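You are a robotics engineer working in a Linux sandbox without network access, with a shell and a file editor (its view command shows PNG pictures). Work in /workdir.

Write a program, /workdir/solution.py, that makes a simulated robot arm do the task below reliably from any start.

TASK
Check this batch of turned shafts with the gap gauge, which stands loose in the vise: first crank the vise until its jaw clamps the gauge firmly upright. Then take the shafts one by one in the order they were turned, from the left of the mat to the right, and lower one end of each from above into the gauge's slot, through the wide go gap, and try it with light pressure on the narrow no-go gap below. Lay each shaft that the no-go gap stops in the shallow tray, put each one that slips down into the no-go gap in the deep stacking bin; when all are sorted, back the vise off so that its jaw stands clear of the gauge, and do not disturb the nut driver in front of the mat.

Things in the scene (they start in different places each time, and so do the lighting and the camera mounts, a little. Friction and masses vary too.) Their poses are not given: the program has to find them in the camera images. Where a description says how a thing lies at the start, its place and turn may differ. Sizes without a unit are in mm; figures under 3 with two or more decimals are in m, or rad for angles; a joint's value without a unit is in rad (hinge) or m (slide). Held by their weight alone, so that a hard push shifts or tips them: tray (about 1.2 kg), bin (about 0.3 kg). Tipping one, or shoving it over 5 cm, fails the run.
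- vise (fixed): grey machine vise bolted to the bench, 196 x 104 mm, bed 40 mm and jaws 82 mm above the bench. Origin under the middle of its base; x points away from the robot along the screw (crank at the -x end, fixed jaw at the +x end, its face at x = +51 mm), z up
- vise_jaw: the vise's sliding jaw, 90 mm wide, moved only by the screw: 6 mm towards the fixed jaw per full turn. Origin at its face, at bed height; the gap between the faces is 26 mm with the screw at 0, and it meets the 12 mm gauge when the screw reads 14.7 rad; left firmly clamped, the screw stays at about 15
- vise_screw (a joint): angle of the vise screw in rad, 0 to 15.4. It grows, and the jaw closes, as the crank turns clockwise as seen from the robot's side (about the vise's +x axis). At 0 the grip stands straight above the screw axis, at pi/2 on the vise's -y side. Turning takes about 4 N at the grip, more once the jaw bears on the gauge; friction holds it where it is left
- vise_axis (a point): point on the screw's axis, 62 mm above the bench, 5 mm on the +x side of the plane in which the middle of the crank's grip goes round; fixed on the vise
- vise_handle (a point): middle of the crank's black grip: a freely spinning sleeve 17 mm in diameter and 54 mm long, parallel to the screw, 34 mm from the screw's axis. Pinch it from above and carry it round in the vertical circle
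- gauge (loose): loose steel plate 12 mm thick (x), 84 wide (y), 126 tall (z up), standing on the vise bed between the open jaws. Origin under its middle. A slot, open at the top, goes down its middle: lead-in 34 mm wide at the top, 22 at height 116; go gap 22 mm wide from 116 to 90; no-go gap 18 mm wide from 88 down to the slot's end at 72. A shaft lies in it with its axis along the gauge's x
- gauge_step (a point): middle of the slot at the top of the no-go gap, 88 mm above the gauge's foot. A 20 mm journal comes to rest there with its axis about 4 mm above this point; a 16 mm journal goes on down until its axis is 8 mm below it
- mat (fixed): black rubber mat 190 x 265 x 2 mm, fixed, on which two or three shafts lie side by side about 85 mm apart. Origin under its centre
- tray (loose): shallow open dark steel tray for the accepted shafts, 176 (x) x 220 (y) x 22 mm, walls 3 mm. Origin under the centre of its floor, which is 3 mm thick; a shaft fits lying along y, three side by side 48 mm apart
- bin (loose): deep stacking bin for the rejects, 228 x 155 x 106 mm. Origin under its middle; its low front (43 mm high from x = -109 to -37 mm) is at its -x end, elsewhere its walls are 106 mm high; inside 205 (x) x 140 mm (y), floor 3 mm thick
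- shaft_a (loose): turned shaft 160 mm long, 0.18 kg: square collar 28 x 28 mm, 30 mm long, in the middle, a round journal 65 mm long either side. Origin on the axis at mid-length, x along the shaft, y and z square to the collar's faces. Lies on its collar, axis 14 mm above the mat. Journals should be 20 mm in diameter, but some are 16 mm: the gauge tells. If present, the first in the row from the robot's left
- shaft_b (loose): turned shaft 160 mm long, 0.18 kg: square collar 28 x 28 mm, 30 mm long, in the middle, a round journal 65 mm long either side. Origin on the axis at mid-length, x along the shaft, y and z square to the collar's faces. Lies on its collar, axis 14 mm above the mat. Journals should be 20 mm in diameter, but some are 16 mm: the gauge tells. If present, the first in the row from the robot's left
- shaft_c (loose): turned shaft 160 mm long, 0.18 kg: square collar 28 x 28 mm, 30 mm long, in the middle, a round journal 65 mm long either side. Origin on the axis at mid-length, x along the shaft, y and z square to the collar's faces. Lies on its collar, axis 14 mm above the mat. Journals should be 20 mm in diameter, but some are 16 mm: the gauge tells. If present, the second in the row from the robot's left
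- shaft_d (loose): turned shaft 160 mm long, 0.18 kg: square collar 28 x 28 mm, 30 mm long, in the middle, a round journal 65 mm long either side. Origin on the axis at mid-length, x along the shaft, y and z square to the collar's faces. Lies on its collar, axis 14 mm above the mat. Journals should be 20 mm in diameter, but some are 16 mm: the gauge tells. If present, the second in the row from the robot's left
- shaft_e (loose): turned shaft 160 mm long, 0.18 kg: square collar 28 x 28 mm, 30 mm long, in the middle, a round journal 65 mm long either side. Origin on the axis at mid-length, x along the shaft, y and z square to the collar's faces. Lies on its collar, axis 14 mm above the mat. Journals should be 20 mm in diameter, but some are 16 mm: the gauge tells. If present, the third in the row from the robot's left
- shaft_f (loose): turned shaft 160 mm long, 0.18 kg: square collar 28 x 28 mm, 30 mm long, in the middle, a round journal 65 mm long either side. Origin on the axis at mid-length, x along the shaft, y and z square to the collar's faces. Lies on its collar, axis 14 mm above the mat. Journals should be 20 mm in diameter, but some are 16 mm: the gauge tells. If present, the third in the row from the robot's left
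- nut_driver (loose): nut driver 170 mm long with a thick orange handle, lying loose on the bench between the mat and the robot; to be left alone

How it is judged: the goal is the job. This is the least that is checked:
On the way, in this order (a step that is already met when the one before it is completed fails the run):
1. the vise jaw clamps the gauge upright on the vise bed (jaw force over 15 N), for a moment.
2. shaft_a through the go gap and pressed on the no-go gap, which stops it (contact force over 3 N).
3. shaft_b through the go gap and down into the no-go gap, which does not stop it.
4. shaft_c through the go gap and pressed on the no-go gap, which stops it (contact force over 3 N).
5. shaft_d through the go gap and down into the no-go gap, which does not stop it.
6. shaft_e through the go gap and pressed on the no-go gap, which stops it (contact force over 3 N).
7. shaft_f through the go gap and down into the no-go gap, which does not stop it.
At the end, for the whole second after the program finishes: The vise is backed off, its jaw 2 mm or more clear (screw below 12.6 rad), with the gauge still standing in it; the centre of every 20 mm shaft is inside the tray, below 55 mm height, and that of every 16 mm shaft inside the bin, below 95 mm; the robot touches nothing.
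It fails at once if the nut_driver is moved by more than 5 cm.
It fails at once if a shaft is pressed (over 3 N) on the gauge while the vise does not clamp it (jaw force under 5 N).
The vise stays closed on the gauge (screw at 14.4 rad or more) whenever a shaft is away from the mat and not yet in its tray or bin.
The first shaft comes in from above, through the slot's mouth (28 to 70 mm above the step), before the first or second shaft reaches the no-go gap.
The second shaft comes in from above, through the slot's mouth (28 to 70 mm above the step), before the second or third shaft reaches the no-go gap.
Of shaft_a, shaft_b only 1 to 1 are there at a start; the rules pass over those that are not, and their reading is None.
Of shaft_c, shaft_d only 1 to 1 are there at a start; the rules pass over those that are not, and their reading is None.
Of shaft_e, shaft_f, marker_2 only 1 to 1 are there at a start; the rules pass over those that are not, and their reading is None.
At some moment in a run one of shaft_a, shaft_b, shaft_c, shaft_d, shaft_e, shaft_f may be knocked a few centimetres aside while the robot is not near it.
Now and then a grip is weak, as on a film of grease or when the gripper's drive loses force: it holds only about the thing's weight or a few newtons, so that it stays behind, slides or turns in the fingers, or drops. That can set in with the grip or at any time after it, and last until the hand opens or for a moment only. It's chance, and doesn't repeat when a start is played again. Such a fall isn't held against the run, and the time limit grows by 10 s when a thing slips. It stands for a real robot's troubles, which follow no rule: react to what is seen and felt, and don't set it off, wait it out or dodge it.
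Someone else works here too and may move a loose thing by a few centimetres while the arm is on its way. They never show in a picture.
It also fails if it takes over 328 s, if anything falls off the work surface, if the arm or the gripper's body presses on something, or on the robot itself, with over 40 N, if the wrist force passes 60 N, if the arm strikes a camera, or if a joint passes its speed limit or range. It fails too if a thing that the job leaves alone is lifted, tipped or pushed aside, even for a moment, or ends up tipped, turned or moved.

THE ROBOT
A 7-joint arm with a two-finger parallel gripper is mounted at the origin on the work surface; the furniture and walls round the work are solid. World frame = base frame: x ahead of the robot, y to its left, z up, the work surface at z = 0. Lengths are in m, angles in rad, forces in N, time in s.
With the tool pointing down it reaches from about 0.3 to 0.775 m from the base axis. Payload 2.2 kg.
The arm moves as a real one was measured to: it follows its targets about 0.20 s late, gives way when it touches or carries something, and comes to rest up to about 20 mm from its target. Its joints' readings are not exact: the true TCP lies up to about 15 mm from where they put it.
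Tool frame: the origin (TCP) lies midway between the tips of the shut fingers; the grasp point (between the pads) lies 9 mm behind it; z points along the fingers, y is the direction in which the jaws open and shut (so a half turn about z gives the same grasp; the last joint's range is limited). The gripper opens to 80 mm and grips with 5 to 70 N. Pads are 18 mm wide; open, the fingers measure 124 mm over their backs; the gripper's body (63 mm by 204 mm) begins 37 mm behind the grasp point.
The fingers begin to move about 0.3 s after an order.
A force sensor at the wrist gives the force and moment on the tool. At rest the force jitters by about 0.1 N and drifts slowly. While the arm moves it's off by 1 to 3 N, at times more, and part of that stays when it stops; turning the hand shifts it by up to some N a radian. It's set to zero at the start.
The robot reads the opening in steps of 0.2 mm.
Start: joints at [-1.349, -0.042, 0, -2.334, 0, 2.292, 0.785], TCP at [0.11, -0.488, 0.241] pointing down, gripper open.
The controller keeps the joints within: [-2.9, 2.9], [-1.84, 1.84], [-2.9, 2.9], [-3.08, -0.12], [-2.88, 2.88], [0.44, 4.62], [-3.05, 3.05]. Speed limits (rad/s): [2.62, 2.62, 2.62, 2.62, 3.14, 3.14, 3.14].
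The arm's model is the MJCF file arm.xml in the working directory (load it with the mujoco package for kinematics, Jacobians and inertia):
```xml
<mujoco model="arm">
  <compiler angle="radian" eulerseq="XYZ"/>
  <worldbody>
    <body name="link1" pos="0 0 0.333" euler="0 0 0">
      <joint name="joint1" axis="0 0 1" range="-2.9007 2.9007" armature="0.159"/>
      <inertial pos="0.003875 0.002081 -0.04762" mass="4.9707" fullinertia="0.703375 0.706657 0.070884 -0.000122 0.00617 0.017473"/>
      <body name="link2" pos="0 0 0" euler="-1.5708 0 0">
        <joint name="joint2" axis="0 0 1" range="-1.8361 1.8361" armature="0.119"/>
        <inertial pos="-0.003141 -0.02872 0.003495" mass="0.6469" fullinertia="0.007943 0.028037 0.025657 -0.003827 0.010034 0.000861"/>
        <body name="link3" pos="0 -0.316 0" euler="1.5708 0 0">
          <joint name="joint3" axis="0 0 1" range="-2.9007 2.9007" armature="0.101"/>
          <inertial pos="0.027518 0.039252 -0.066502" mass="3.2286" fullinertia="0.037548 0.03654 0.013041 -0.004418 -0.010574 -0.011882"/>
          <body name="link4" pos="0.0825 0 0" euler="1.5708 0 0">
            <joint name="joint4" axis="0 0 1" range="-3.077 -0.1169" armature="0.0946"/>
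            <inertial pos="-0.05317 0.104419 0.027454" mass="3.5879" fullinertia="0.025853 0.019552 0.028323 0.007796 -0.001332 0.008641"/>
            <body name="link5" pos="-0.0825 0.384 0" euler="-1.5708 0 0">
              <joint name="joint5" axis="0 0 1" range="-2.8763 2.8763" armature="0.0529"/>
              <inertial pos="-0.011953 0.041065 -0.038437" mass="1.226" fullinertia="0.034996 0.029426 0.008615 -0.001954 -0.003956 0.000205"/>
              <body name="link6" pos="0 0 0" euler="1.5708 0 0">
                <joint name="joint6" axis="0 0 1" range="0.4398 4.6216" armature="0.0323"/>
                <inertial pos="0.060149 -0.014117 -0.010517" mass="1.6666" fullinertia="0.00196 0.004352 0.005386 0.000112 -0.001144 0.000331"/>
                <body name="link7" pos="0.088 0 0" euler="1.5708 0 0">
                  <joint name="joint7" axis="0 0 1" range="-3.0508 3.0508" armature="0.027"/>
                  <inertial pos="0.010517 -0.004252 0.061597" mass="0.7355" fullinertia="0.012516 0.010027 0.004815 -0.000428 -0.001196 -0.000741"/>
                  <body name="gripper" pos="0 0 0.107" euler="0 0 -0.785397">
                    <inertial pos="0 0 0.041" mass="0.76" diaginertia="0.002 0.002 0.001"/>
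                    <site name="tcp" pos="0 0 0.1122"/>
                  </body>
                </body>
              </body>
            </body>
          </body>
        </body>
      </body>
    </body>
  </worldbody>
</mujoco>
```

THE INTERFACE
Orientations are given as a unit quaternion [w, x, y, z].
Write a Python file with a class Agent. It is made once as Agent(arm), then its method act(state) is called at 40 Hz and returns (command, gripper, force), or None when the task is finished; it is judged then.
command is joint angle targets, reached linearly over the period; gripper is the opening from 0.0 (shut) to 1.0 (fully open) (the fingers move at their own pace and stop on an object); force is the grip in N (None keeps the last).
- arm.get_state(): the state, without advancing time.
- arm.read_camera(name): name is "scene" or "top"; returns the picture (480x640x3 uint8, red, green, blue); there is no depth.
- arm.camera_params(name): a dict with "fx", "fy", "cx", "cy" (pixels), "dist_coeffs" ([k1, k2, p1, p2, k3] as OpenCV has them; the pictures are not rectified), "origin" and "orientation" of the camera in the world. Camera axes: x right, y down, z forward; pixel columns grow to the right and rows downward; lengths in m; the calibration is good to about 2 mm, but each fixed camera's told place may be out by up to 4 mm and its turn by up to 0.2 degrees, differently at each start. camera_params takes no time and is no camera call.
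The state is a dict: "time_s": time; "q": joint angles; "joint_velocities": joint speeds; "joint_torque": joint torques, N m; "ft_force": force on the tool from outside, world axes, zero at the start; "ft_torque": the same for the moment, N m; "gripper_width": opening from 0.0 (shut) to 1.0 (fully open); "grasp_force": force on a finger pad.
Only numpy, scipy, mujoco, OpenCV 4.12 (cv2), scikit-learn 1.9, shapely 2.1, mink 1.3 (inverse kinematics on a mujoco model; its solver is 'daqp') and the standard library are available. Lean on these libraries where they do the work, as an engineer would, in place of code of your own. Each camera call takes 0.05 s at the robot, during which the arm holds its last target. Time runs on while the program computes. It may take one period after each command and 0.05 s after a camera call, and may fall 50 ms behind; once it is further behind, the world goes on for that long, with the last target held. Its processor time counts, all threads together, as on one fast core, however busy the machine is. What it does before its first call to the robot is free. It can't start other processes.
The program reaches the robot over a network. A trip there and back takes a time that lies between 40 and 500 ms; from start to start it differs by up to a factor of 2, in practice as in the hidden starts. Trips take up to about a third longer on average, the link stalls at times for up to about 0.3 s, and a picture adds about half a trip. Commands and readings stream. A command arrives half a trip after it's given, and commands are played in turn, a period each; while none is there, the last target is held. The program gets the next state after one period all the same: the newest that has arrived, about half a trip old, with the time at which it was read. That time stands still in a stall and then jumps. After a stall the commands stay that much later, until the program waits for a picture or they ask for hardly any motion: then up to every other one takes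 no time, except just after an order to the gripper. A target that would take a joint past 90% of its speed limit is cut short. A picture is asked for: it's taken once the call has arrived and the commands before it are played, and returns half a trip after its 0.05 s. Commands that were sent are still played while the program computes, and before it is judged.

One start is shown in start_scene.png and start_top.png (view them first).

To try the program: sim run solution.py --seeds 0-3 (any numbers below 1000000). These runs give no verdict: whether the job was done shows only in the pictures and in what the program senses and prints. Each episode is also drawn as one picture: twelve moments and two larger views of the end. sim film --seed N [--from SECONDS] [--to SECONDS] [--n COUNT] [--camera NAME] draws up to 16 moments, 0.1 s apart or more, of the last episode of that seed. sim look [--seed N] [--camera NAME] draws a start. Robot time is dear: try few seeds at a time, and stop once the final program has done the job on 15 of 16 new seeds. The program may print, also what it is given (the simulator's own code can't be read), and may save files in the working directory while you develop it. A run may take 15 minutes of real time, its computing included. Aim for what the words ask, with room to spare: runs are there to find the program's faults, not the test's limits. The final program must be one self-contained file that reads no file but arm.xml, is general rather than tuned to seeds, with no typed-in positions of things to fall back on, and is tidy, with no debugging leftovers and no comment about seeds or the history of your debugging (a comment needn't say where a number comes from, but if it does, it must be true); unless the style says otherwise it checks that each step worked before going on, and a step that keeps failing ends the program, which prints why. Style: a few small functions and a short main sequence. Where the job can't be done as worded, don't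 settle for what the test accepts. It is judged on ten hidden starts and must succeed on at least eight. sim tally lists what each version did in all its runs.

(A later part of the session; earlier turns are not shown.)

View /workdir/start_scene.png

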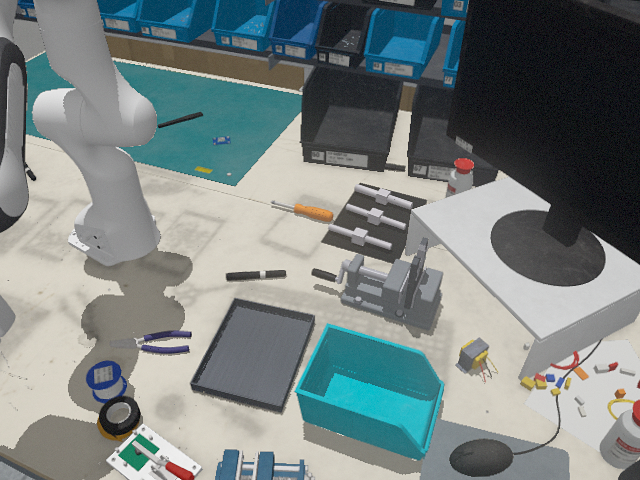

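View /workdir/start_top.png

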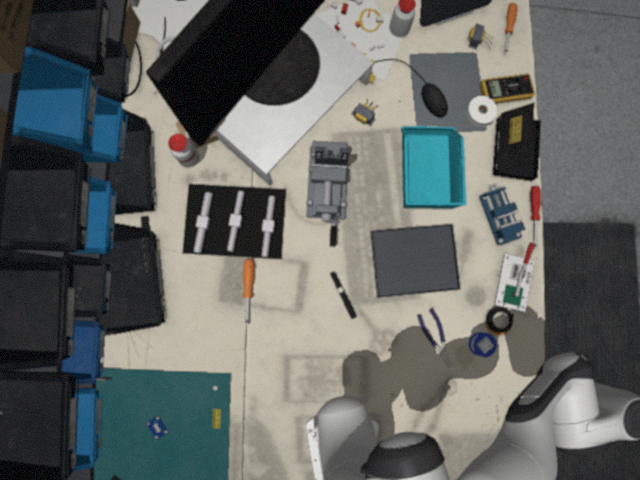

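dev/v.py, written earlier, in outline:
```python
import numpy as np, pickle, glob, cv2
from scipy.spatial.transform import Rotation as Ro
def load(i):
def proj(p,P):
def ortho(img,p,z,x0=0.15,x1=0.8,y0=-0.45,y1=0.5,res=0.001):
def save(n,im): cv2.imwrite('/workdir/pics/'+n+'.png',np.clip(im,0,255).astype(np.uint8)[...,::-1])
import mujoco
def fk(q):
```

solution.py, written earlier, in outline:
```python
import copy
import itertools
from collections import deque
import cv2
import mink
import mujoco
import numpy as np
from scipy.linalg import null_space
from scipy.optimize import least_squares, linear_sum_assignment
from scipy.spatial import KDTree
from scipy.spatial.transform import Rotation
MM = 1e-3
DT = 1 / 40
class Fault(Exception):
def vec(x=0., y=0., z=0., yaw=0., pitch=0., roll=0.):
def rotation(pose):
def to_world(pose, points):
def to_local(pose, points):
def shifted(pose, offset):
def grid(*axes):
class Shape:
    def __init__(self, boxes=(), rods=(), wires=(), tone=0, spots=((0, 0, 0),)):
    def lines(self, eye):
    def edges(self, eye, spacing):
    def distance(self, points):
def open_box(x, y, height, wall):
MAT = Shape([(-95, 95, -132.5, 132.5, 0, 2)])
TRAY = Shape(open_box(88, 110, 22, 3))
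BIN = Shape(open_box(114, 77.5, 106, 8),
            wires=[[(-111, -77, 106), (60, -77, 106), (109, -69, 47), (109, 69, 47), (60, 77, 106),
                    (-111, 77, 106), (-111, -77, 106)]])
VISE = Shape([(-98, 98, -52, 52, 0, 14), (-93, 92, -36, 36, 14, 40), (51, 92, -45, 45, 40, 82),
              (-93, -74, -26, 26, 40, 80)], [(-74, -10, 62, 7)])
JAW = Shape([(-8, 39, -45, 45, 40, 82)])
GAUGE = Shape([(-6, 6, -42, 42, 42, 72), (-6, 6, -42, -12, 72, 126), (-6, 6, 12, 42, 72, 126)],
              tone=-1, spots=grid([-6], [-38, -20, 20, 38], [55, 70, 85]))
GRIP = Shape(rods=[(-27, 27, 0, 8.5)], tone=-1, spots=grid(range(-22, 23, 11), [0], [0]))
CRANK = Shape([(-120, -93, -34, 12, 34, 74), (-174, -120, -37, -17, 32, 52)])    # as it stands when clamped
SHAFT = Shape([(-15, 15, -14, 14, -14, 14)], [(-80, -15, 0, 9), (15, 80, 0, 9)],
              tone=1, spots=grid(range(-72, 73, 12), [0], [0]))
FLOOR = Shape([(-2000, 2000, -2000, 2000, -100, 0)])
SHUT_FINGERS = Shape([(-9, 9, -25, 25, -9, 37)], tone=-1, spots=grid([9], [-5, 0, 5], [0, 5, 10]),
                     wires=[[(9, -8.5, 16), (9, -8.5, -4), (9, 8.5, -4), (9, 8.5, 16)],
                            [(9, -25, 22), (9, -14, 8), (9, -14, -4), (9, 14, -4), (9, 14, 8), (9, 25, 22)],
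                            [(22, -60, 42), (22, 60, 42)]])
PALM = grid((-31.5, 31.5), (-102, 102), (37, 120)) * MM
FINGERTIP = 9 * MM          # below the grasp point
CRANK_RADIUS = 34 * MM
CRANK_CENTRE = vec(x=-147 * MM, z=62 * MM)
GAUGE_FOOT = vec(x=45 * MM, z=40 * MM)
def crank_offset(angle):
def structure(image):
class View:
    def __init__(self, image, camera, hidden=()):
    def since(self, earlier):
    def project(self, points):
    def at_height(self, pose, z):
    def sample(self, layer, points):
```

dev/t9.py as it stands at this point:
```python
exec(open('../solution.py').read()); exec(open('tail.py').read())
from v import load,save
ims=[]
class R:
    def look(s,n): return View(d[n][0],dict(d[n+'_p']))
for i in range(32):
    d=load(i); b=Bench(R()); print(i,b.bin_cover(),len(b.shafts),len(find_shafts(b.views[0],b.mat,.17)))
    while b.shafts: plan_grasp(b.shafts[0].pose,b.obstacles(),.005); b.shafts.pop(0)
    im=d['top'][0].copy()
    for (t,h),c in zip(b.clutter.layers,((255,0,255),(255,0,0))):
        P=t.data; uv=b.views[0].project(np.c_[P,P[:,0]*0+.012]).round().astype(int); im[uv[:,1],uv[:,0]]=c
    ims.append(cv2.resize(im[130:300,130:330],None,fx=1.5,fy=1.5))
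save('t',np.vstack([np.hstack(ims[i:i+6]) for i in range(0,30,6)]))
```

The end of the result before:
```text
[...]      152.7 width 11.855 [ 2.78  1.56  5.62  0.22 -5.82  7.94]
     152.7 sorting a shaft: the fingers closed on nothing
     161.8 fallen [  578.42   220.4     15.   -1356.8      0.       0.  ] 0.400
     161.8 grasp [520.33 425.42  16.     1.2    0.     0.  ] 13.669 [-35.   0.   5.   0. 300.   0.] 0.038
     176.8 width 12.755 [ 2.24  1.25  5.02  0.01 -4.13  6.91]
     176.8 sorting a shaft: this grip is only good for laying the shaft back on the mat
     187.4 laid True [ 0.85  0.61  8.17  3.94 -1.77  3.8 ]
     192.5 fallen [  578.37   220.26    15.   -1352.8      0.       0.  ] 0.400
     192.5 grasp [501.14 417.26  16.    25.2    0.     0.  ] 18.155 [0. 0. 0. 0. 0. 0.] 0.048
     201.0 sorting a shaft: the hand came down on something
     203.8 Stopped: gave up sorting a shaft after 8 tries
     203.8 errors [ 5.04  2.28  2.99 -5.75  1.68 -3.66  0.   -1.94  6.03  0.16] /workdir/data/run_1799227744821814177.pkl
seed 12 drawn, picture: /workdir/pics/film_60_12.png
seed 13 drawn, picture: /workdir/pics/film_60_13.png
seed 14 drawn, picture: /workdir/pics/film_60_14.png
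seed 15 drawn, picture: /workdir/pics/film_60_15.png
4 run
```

```bash
cd /workdir/dev && python - <<'E'
import sys; sys.path.insert(0,'..')
import pickle,glob
from solution import *
np.set_printoptions(precision=1,suppress=True,linewidth=200)
ims=[]
for key,t in (('1799227713073802349',45),('1799227744821814177',50),('1799227698844885211',47)):
    L,P,O=pickle.load(open(glob.glob('../data/run_*%s*'%key)[0],'rb'))
    V=lambda p:View(p['im'],p['cam'],p['outline'])
    th=find_things(V(P[0])); i=min((i for i,p in enumerate(P) if p['name']=='top'),key=lambda i:abs(P[i]['t']-t)); v=V(P[i])
    c=Clutter(v,th); im=cv2.resize(P[i]['im'],None,fx=3,fy=3,interpolation=cv2.INTER_CUBIC)
    im=(255*(im/255.)**.6).astype(np.uint8)
    for (tr,h),col in zip(c.layers,((255,0,255),(255,0,0))):
        Q=tr.data; uv=(v.project(np.c_[Q,Q[:,0]*0+.012])*3+1).round().astype(int); im[uv[:,1],uv[:,0]]=col
    s=cv2.resize(P[i+1]['im'][60:260,300:550],None,fx=3,fy=3,interpolation=cv2.INTER_CUBIC); s=(255*(s/255.)**.6).astype(np.uint8)
    ims.append(np.hstack([im[250:850,200:1000],s]))
    f=np.array([l['force'] for l in L]); T=np.array([l['time_s'] for l in L]); last=0
    for l in L:
        if l['time_s']>50 and l['time_s']>last+6 and np.linalg.norm(l['force'])>4 and np.abs(l['joint_velocities']).max()<.4:
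            last=l['time_s']; k=L.index(l) if 0 else int(np.searchsorted(T,last)); print(key[-4:],'%.1f'%last,l['hand']*1e3,L[k+6]['force'],(L[k+6]['ft_torque']-L[k-30]['ft_torque'])*10)
cv2.imwrite('../pics/s.png',np.vstack(ims)[...,::-1])
E
```

View /workdir/pics/s.png

```text
2349 53.1 [ 630.8  397.8   75.3 -638.4    3.    -2.2] [-1.2  0.3  0.1] [-0.7  0.9  0. ]
2349 69.7 [ 629.8  397.    75.2 -637.9    3.2   -4.3] [-0.9  0.4  0.7] [-0.5  0.5  0.1]
2349 84.8 [ 629.6  397.    75.2 -636.1   -0.3   -1.9] [-2.   0.3  1.2] [-0.8  0.7  0.1]
2349 101.7 [ 633.   399.6   74.3 -638.2   -1.3    4.2] [-2.7 -1.8 10.8] [1.6 1.  0.5]
2349 115.9 [ 630.8  397.5   75.2 -633.5    1.9   -1. ] [-1.8 -0.6  1.7] [-0.6  0.6  0.1]
2349 134.1 [ 632.6  400.1   74.4 -639.     1.5    4.4] [-3.2 -1.7 10.7] [1.8 1.1 0.6]
2349 152.1 [ 631.7  399.3   74.2 -640.    -2.9    6.8] [-2.3 -1.6  9.4] [0.9 1.  0.4]
2349 169.9 [ 631.5  399.4   74.6 -642.     2.8   -0.7] [-3.2 -1.5 11. ] [1.3 0.8 0.8]
4177 59.8 [487.  422.3  30.   63.   -4.4   4. ] [-1.1 -1.   5.3] [3.1 2.3 1.3]
4177 76.0 [487.2 422.3  30.   63.   -5.4   4.4] [-1.4 -1.1  5.5] [3.2 2.5 1. ]
4177 92.3 [487.2 422.5  30.   62.8  -5.    4.3] [-0.8 -1.5  5.7] [3.2 2.5 1.1]
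4177 108.1 [487.3 422.5  29.9  63.   -5.5   4.6] [-0.9 -1.3  5.6] [3.4 2.6 1.2]
4177 126.4 [488.5 421.5  27.7  63.4 297.5   6.1] [ 0.4 -1.2  4.5] [1.  1.6 0.5]
4177 132.4 [485.9 425.2  67.3  66.2 307.5   1.1] [-1.9  0.9 -9.1] [-5.4 -2.7  0.8]
4177 149.8 [488.4 423.7  27.7  49.7 297.3   6.4] [ 0.4 -0.5  4.7] [ 1.7  1.1 -0.1]
4177 156.0 [487.8 426.6 124.2  53.3 305.4   1.1] [-0.8  1.  -8.8] [-6.1 -2.   1.3]
4177 174.1 [487.3 426.5  26.8   1.4 297.7   5.9] [ 0.1 -0.4  4.5] [2.3 1.5 0.1]
4177 180.1 [484.7 424.7 179.1   3.1 301.8  -4.4] [ -1.5  -0.1 -10.2] [-0.1 -0.1 -0. ]
4177 187.5 [467.  415.9  34.   71.8 297.5   5.5] [-1.  -1.4  5.5] [2.9 4.7 1.7]
4177 201.1 [503.7 419.2  28.4  24.7  -6.5   5.3] [1.1 0.2 2.5] [ 0.8 -2.3 -1. ]
5211 59.6 [458.3 465.2  22.8 172.   -5.6 253.9] [ 0.5 -0.4  2.3] [-0.4  0.1 -0. ]
5211 66.2 [276.1  72.  276.1  -0.4  -4.1  23.4] [-2.1  5.7  1. ] [ 1.4  1.  -0.3]
5211 83.3 [ 564.4  465.9   33.2 -166.    -3.3  253.6] [ 0.4 -0.1 -3.9] [-3.6 -2.3  0.8]
5211 113.1 [ 533.3  376.6   16.8 -116.2   -0.5    0.5] [-1.1 -1.6  4.9] [-2.7  4.2  0.6]
5211 128.2 [ 498.8  383.    22.5 -133.1    0.9   -1. ] [-0.6  1.1 -4.7] [ 0.  -3.4 -0.6]
5211 137.6 [621.9  52.2 131.6 -86.1  -6.3   1.3] [-1.3  0.5  4.6] [ 0.1  1.  -0.2]
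5211 143.6 [  338.   -251.4   198.2 -1481.6    -2.2    -9.8] [-2.   3.6  0.7] [-1.3  0.7 -0.6]
5211 151.7 [  347.6  -281.6   208.8 -1506.9    -9.3    11.4] [-0.5 -1.1  3.8] [-0.4  0.5 -0.2]
5211 172.5 [622.   52.5 131.9 -85.4  -6.6   1.7] [-1.   0.8  4.5] [-0.1  1.2 -0.1]
5211 179.0 [  385.6  -246.9   193.4 -1496.3    -7.3    -4. ] [-1.4  4.6  0.4] [ 0.4  0.3 -0.3]
5211 188.3 [276.6  61.6 273.4 -18.7  -8.8  -1.4] [ 1.8 -4.1 -0.2] [-0.1  0.9  0.6]
5211 196.9 [ 474.6   32.3   44.1  -87.4 -151.     0.5] [ 1.3  2.1 -4.4] [-4.4 -2.4 -1.2]
```

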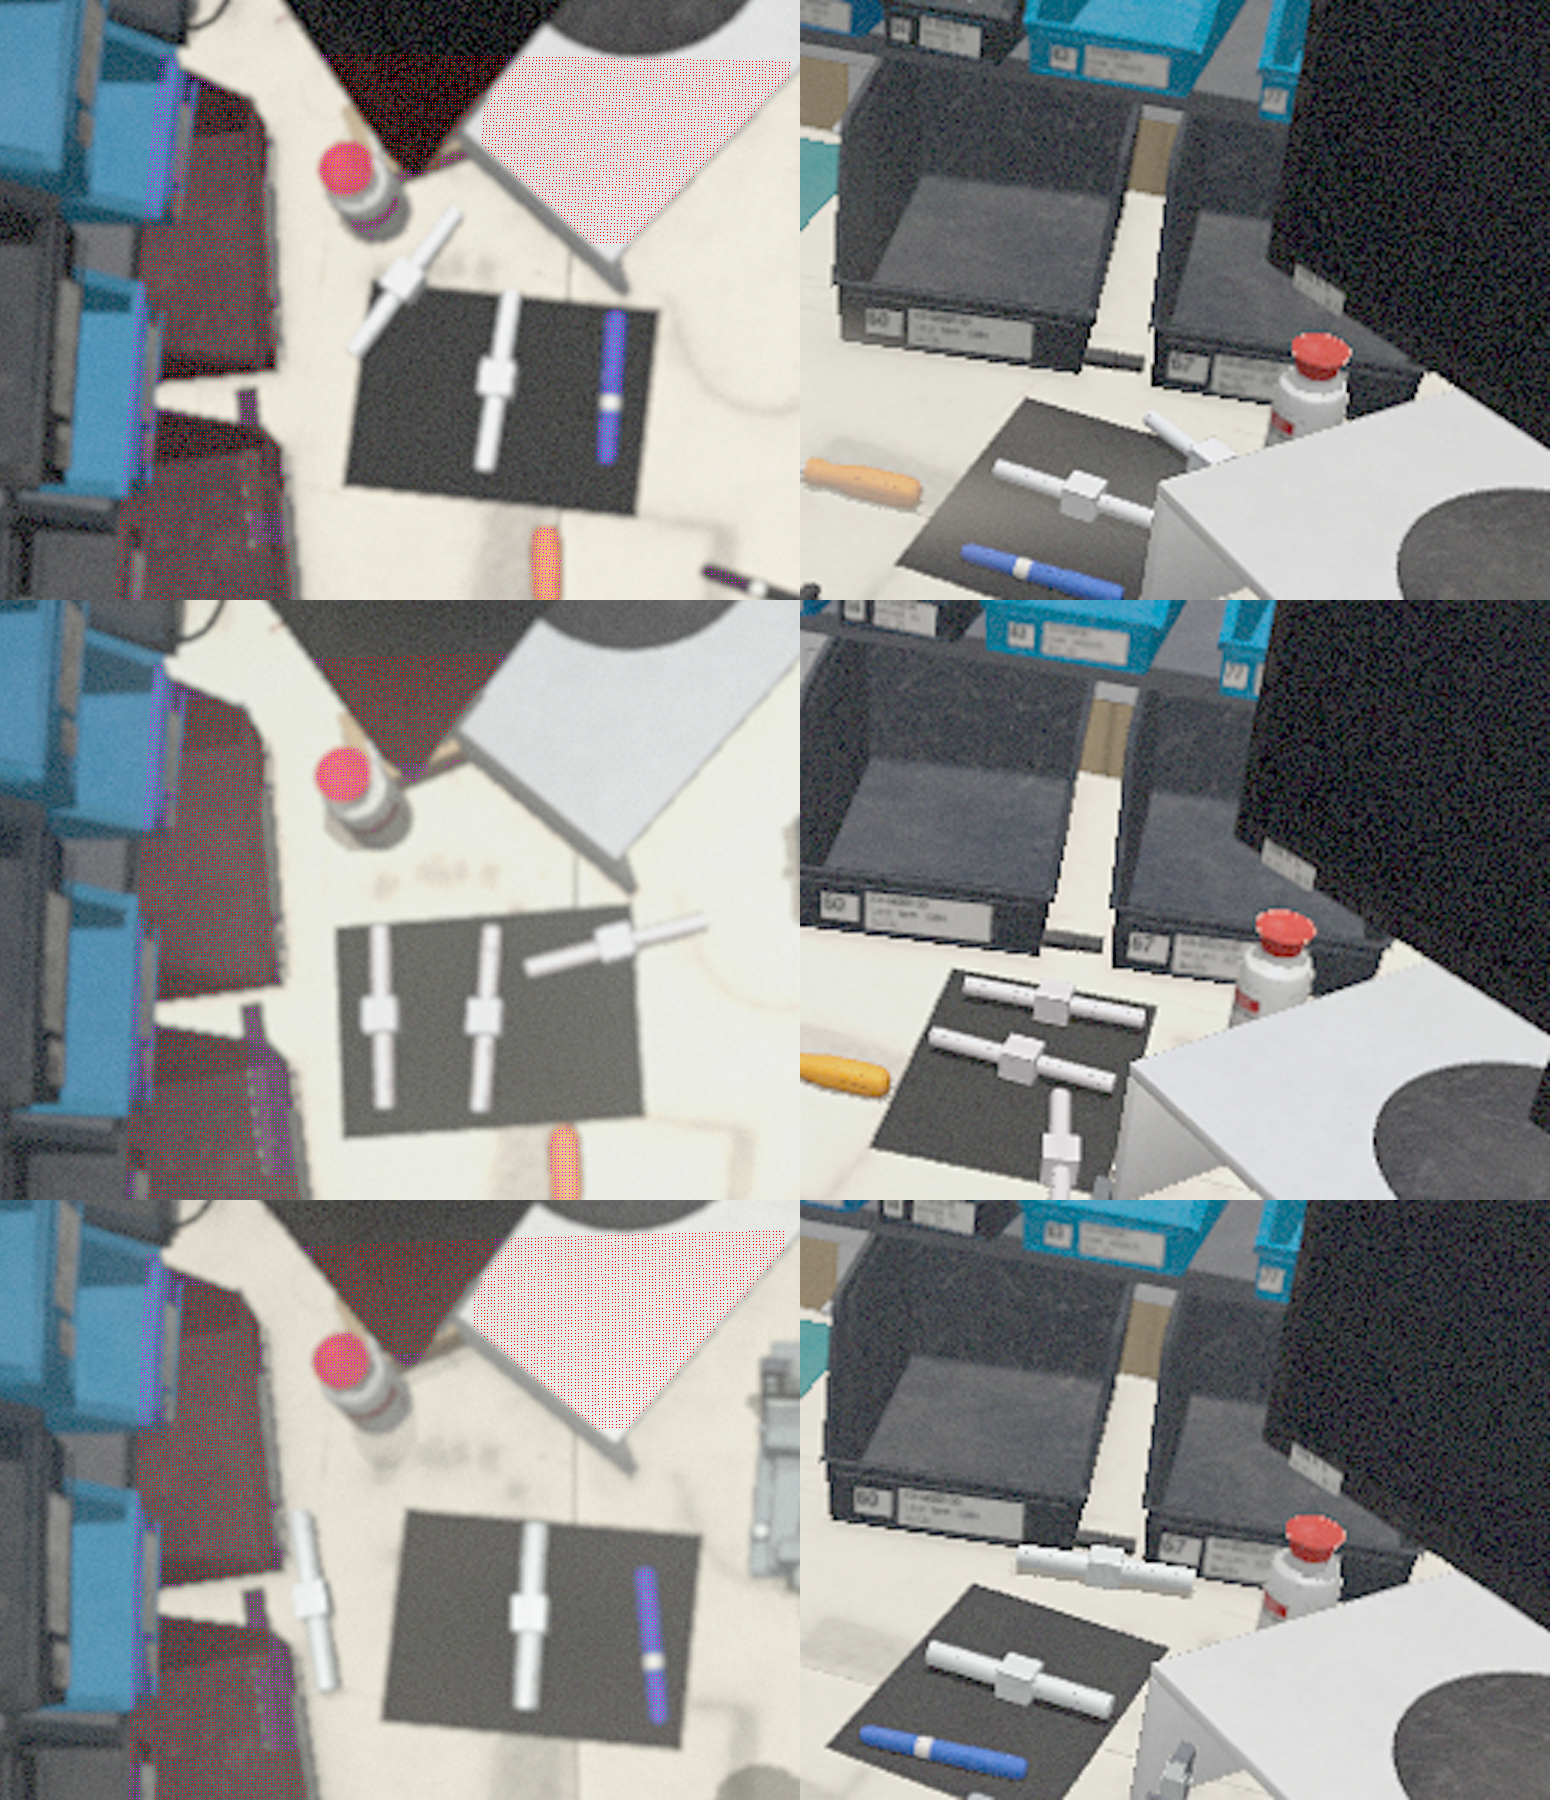

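```bash
cd /workdir/dev && cat > b9.py <<'E'
exec(open('../solution.py').read())
from v import load,save
ims=[]
for i in range(0,32):
    d=load(i); top=View(d['top'][0],dict(d['top_p']))
    points = np.moveaxis(np.mgrid[.2:.85:3 * MM, -.5:.65:3 * MM, 12 * MM:13 * MM], 0, -1)[:, :, 0]
    plan=top.sample(top.image,points); pl=cv2.GaussianBlur(plan,(0,0),1)
    im=np.dstack([grey(pl)<.42,steely(pl),(np.ptp(plan, axis=-1) > np.maximum(plan.max(-1) / 2, .25))]).astype(np.float32)
    im=np.hstack([np.clip(plan/1.2,0,1)[::-1,::-1][:170,:160],im[::-1,::-1][:170,:160]])
    ims.append(cv2.resize((im*255).astype(np.uint8),None,fx=1.4,fy=1.4))
save('t',np.vstack([np.hstack(ims[i:i+4]) for i in range(0,32,4)]))
E
python b9.py
```

View /workdir/pics/t.png

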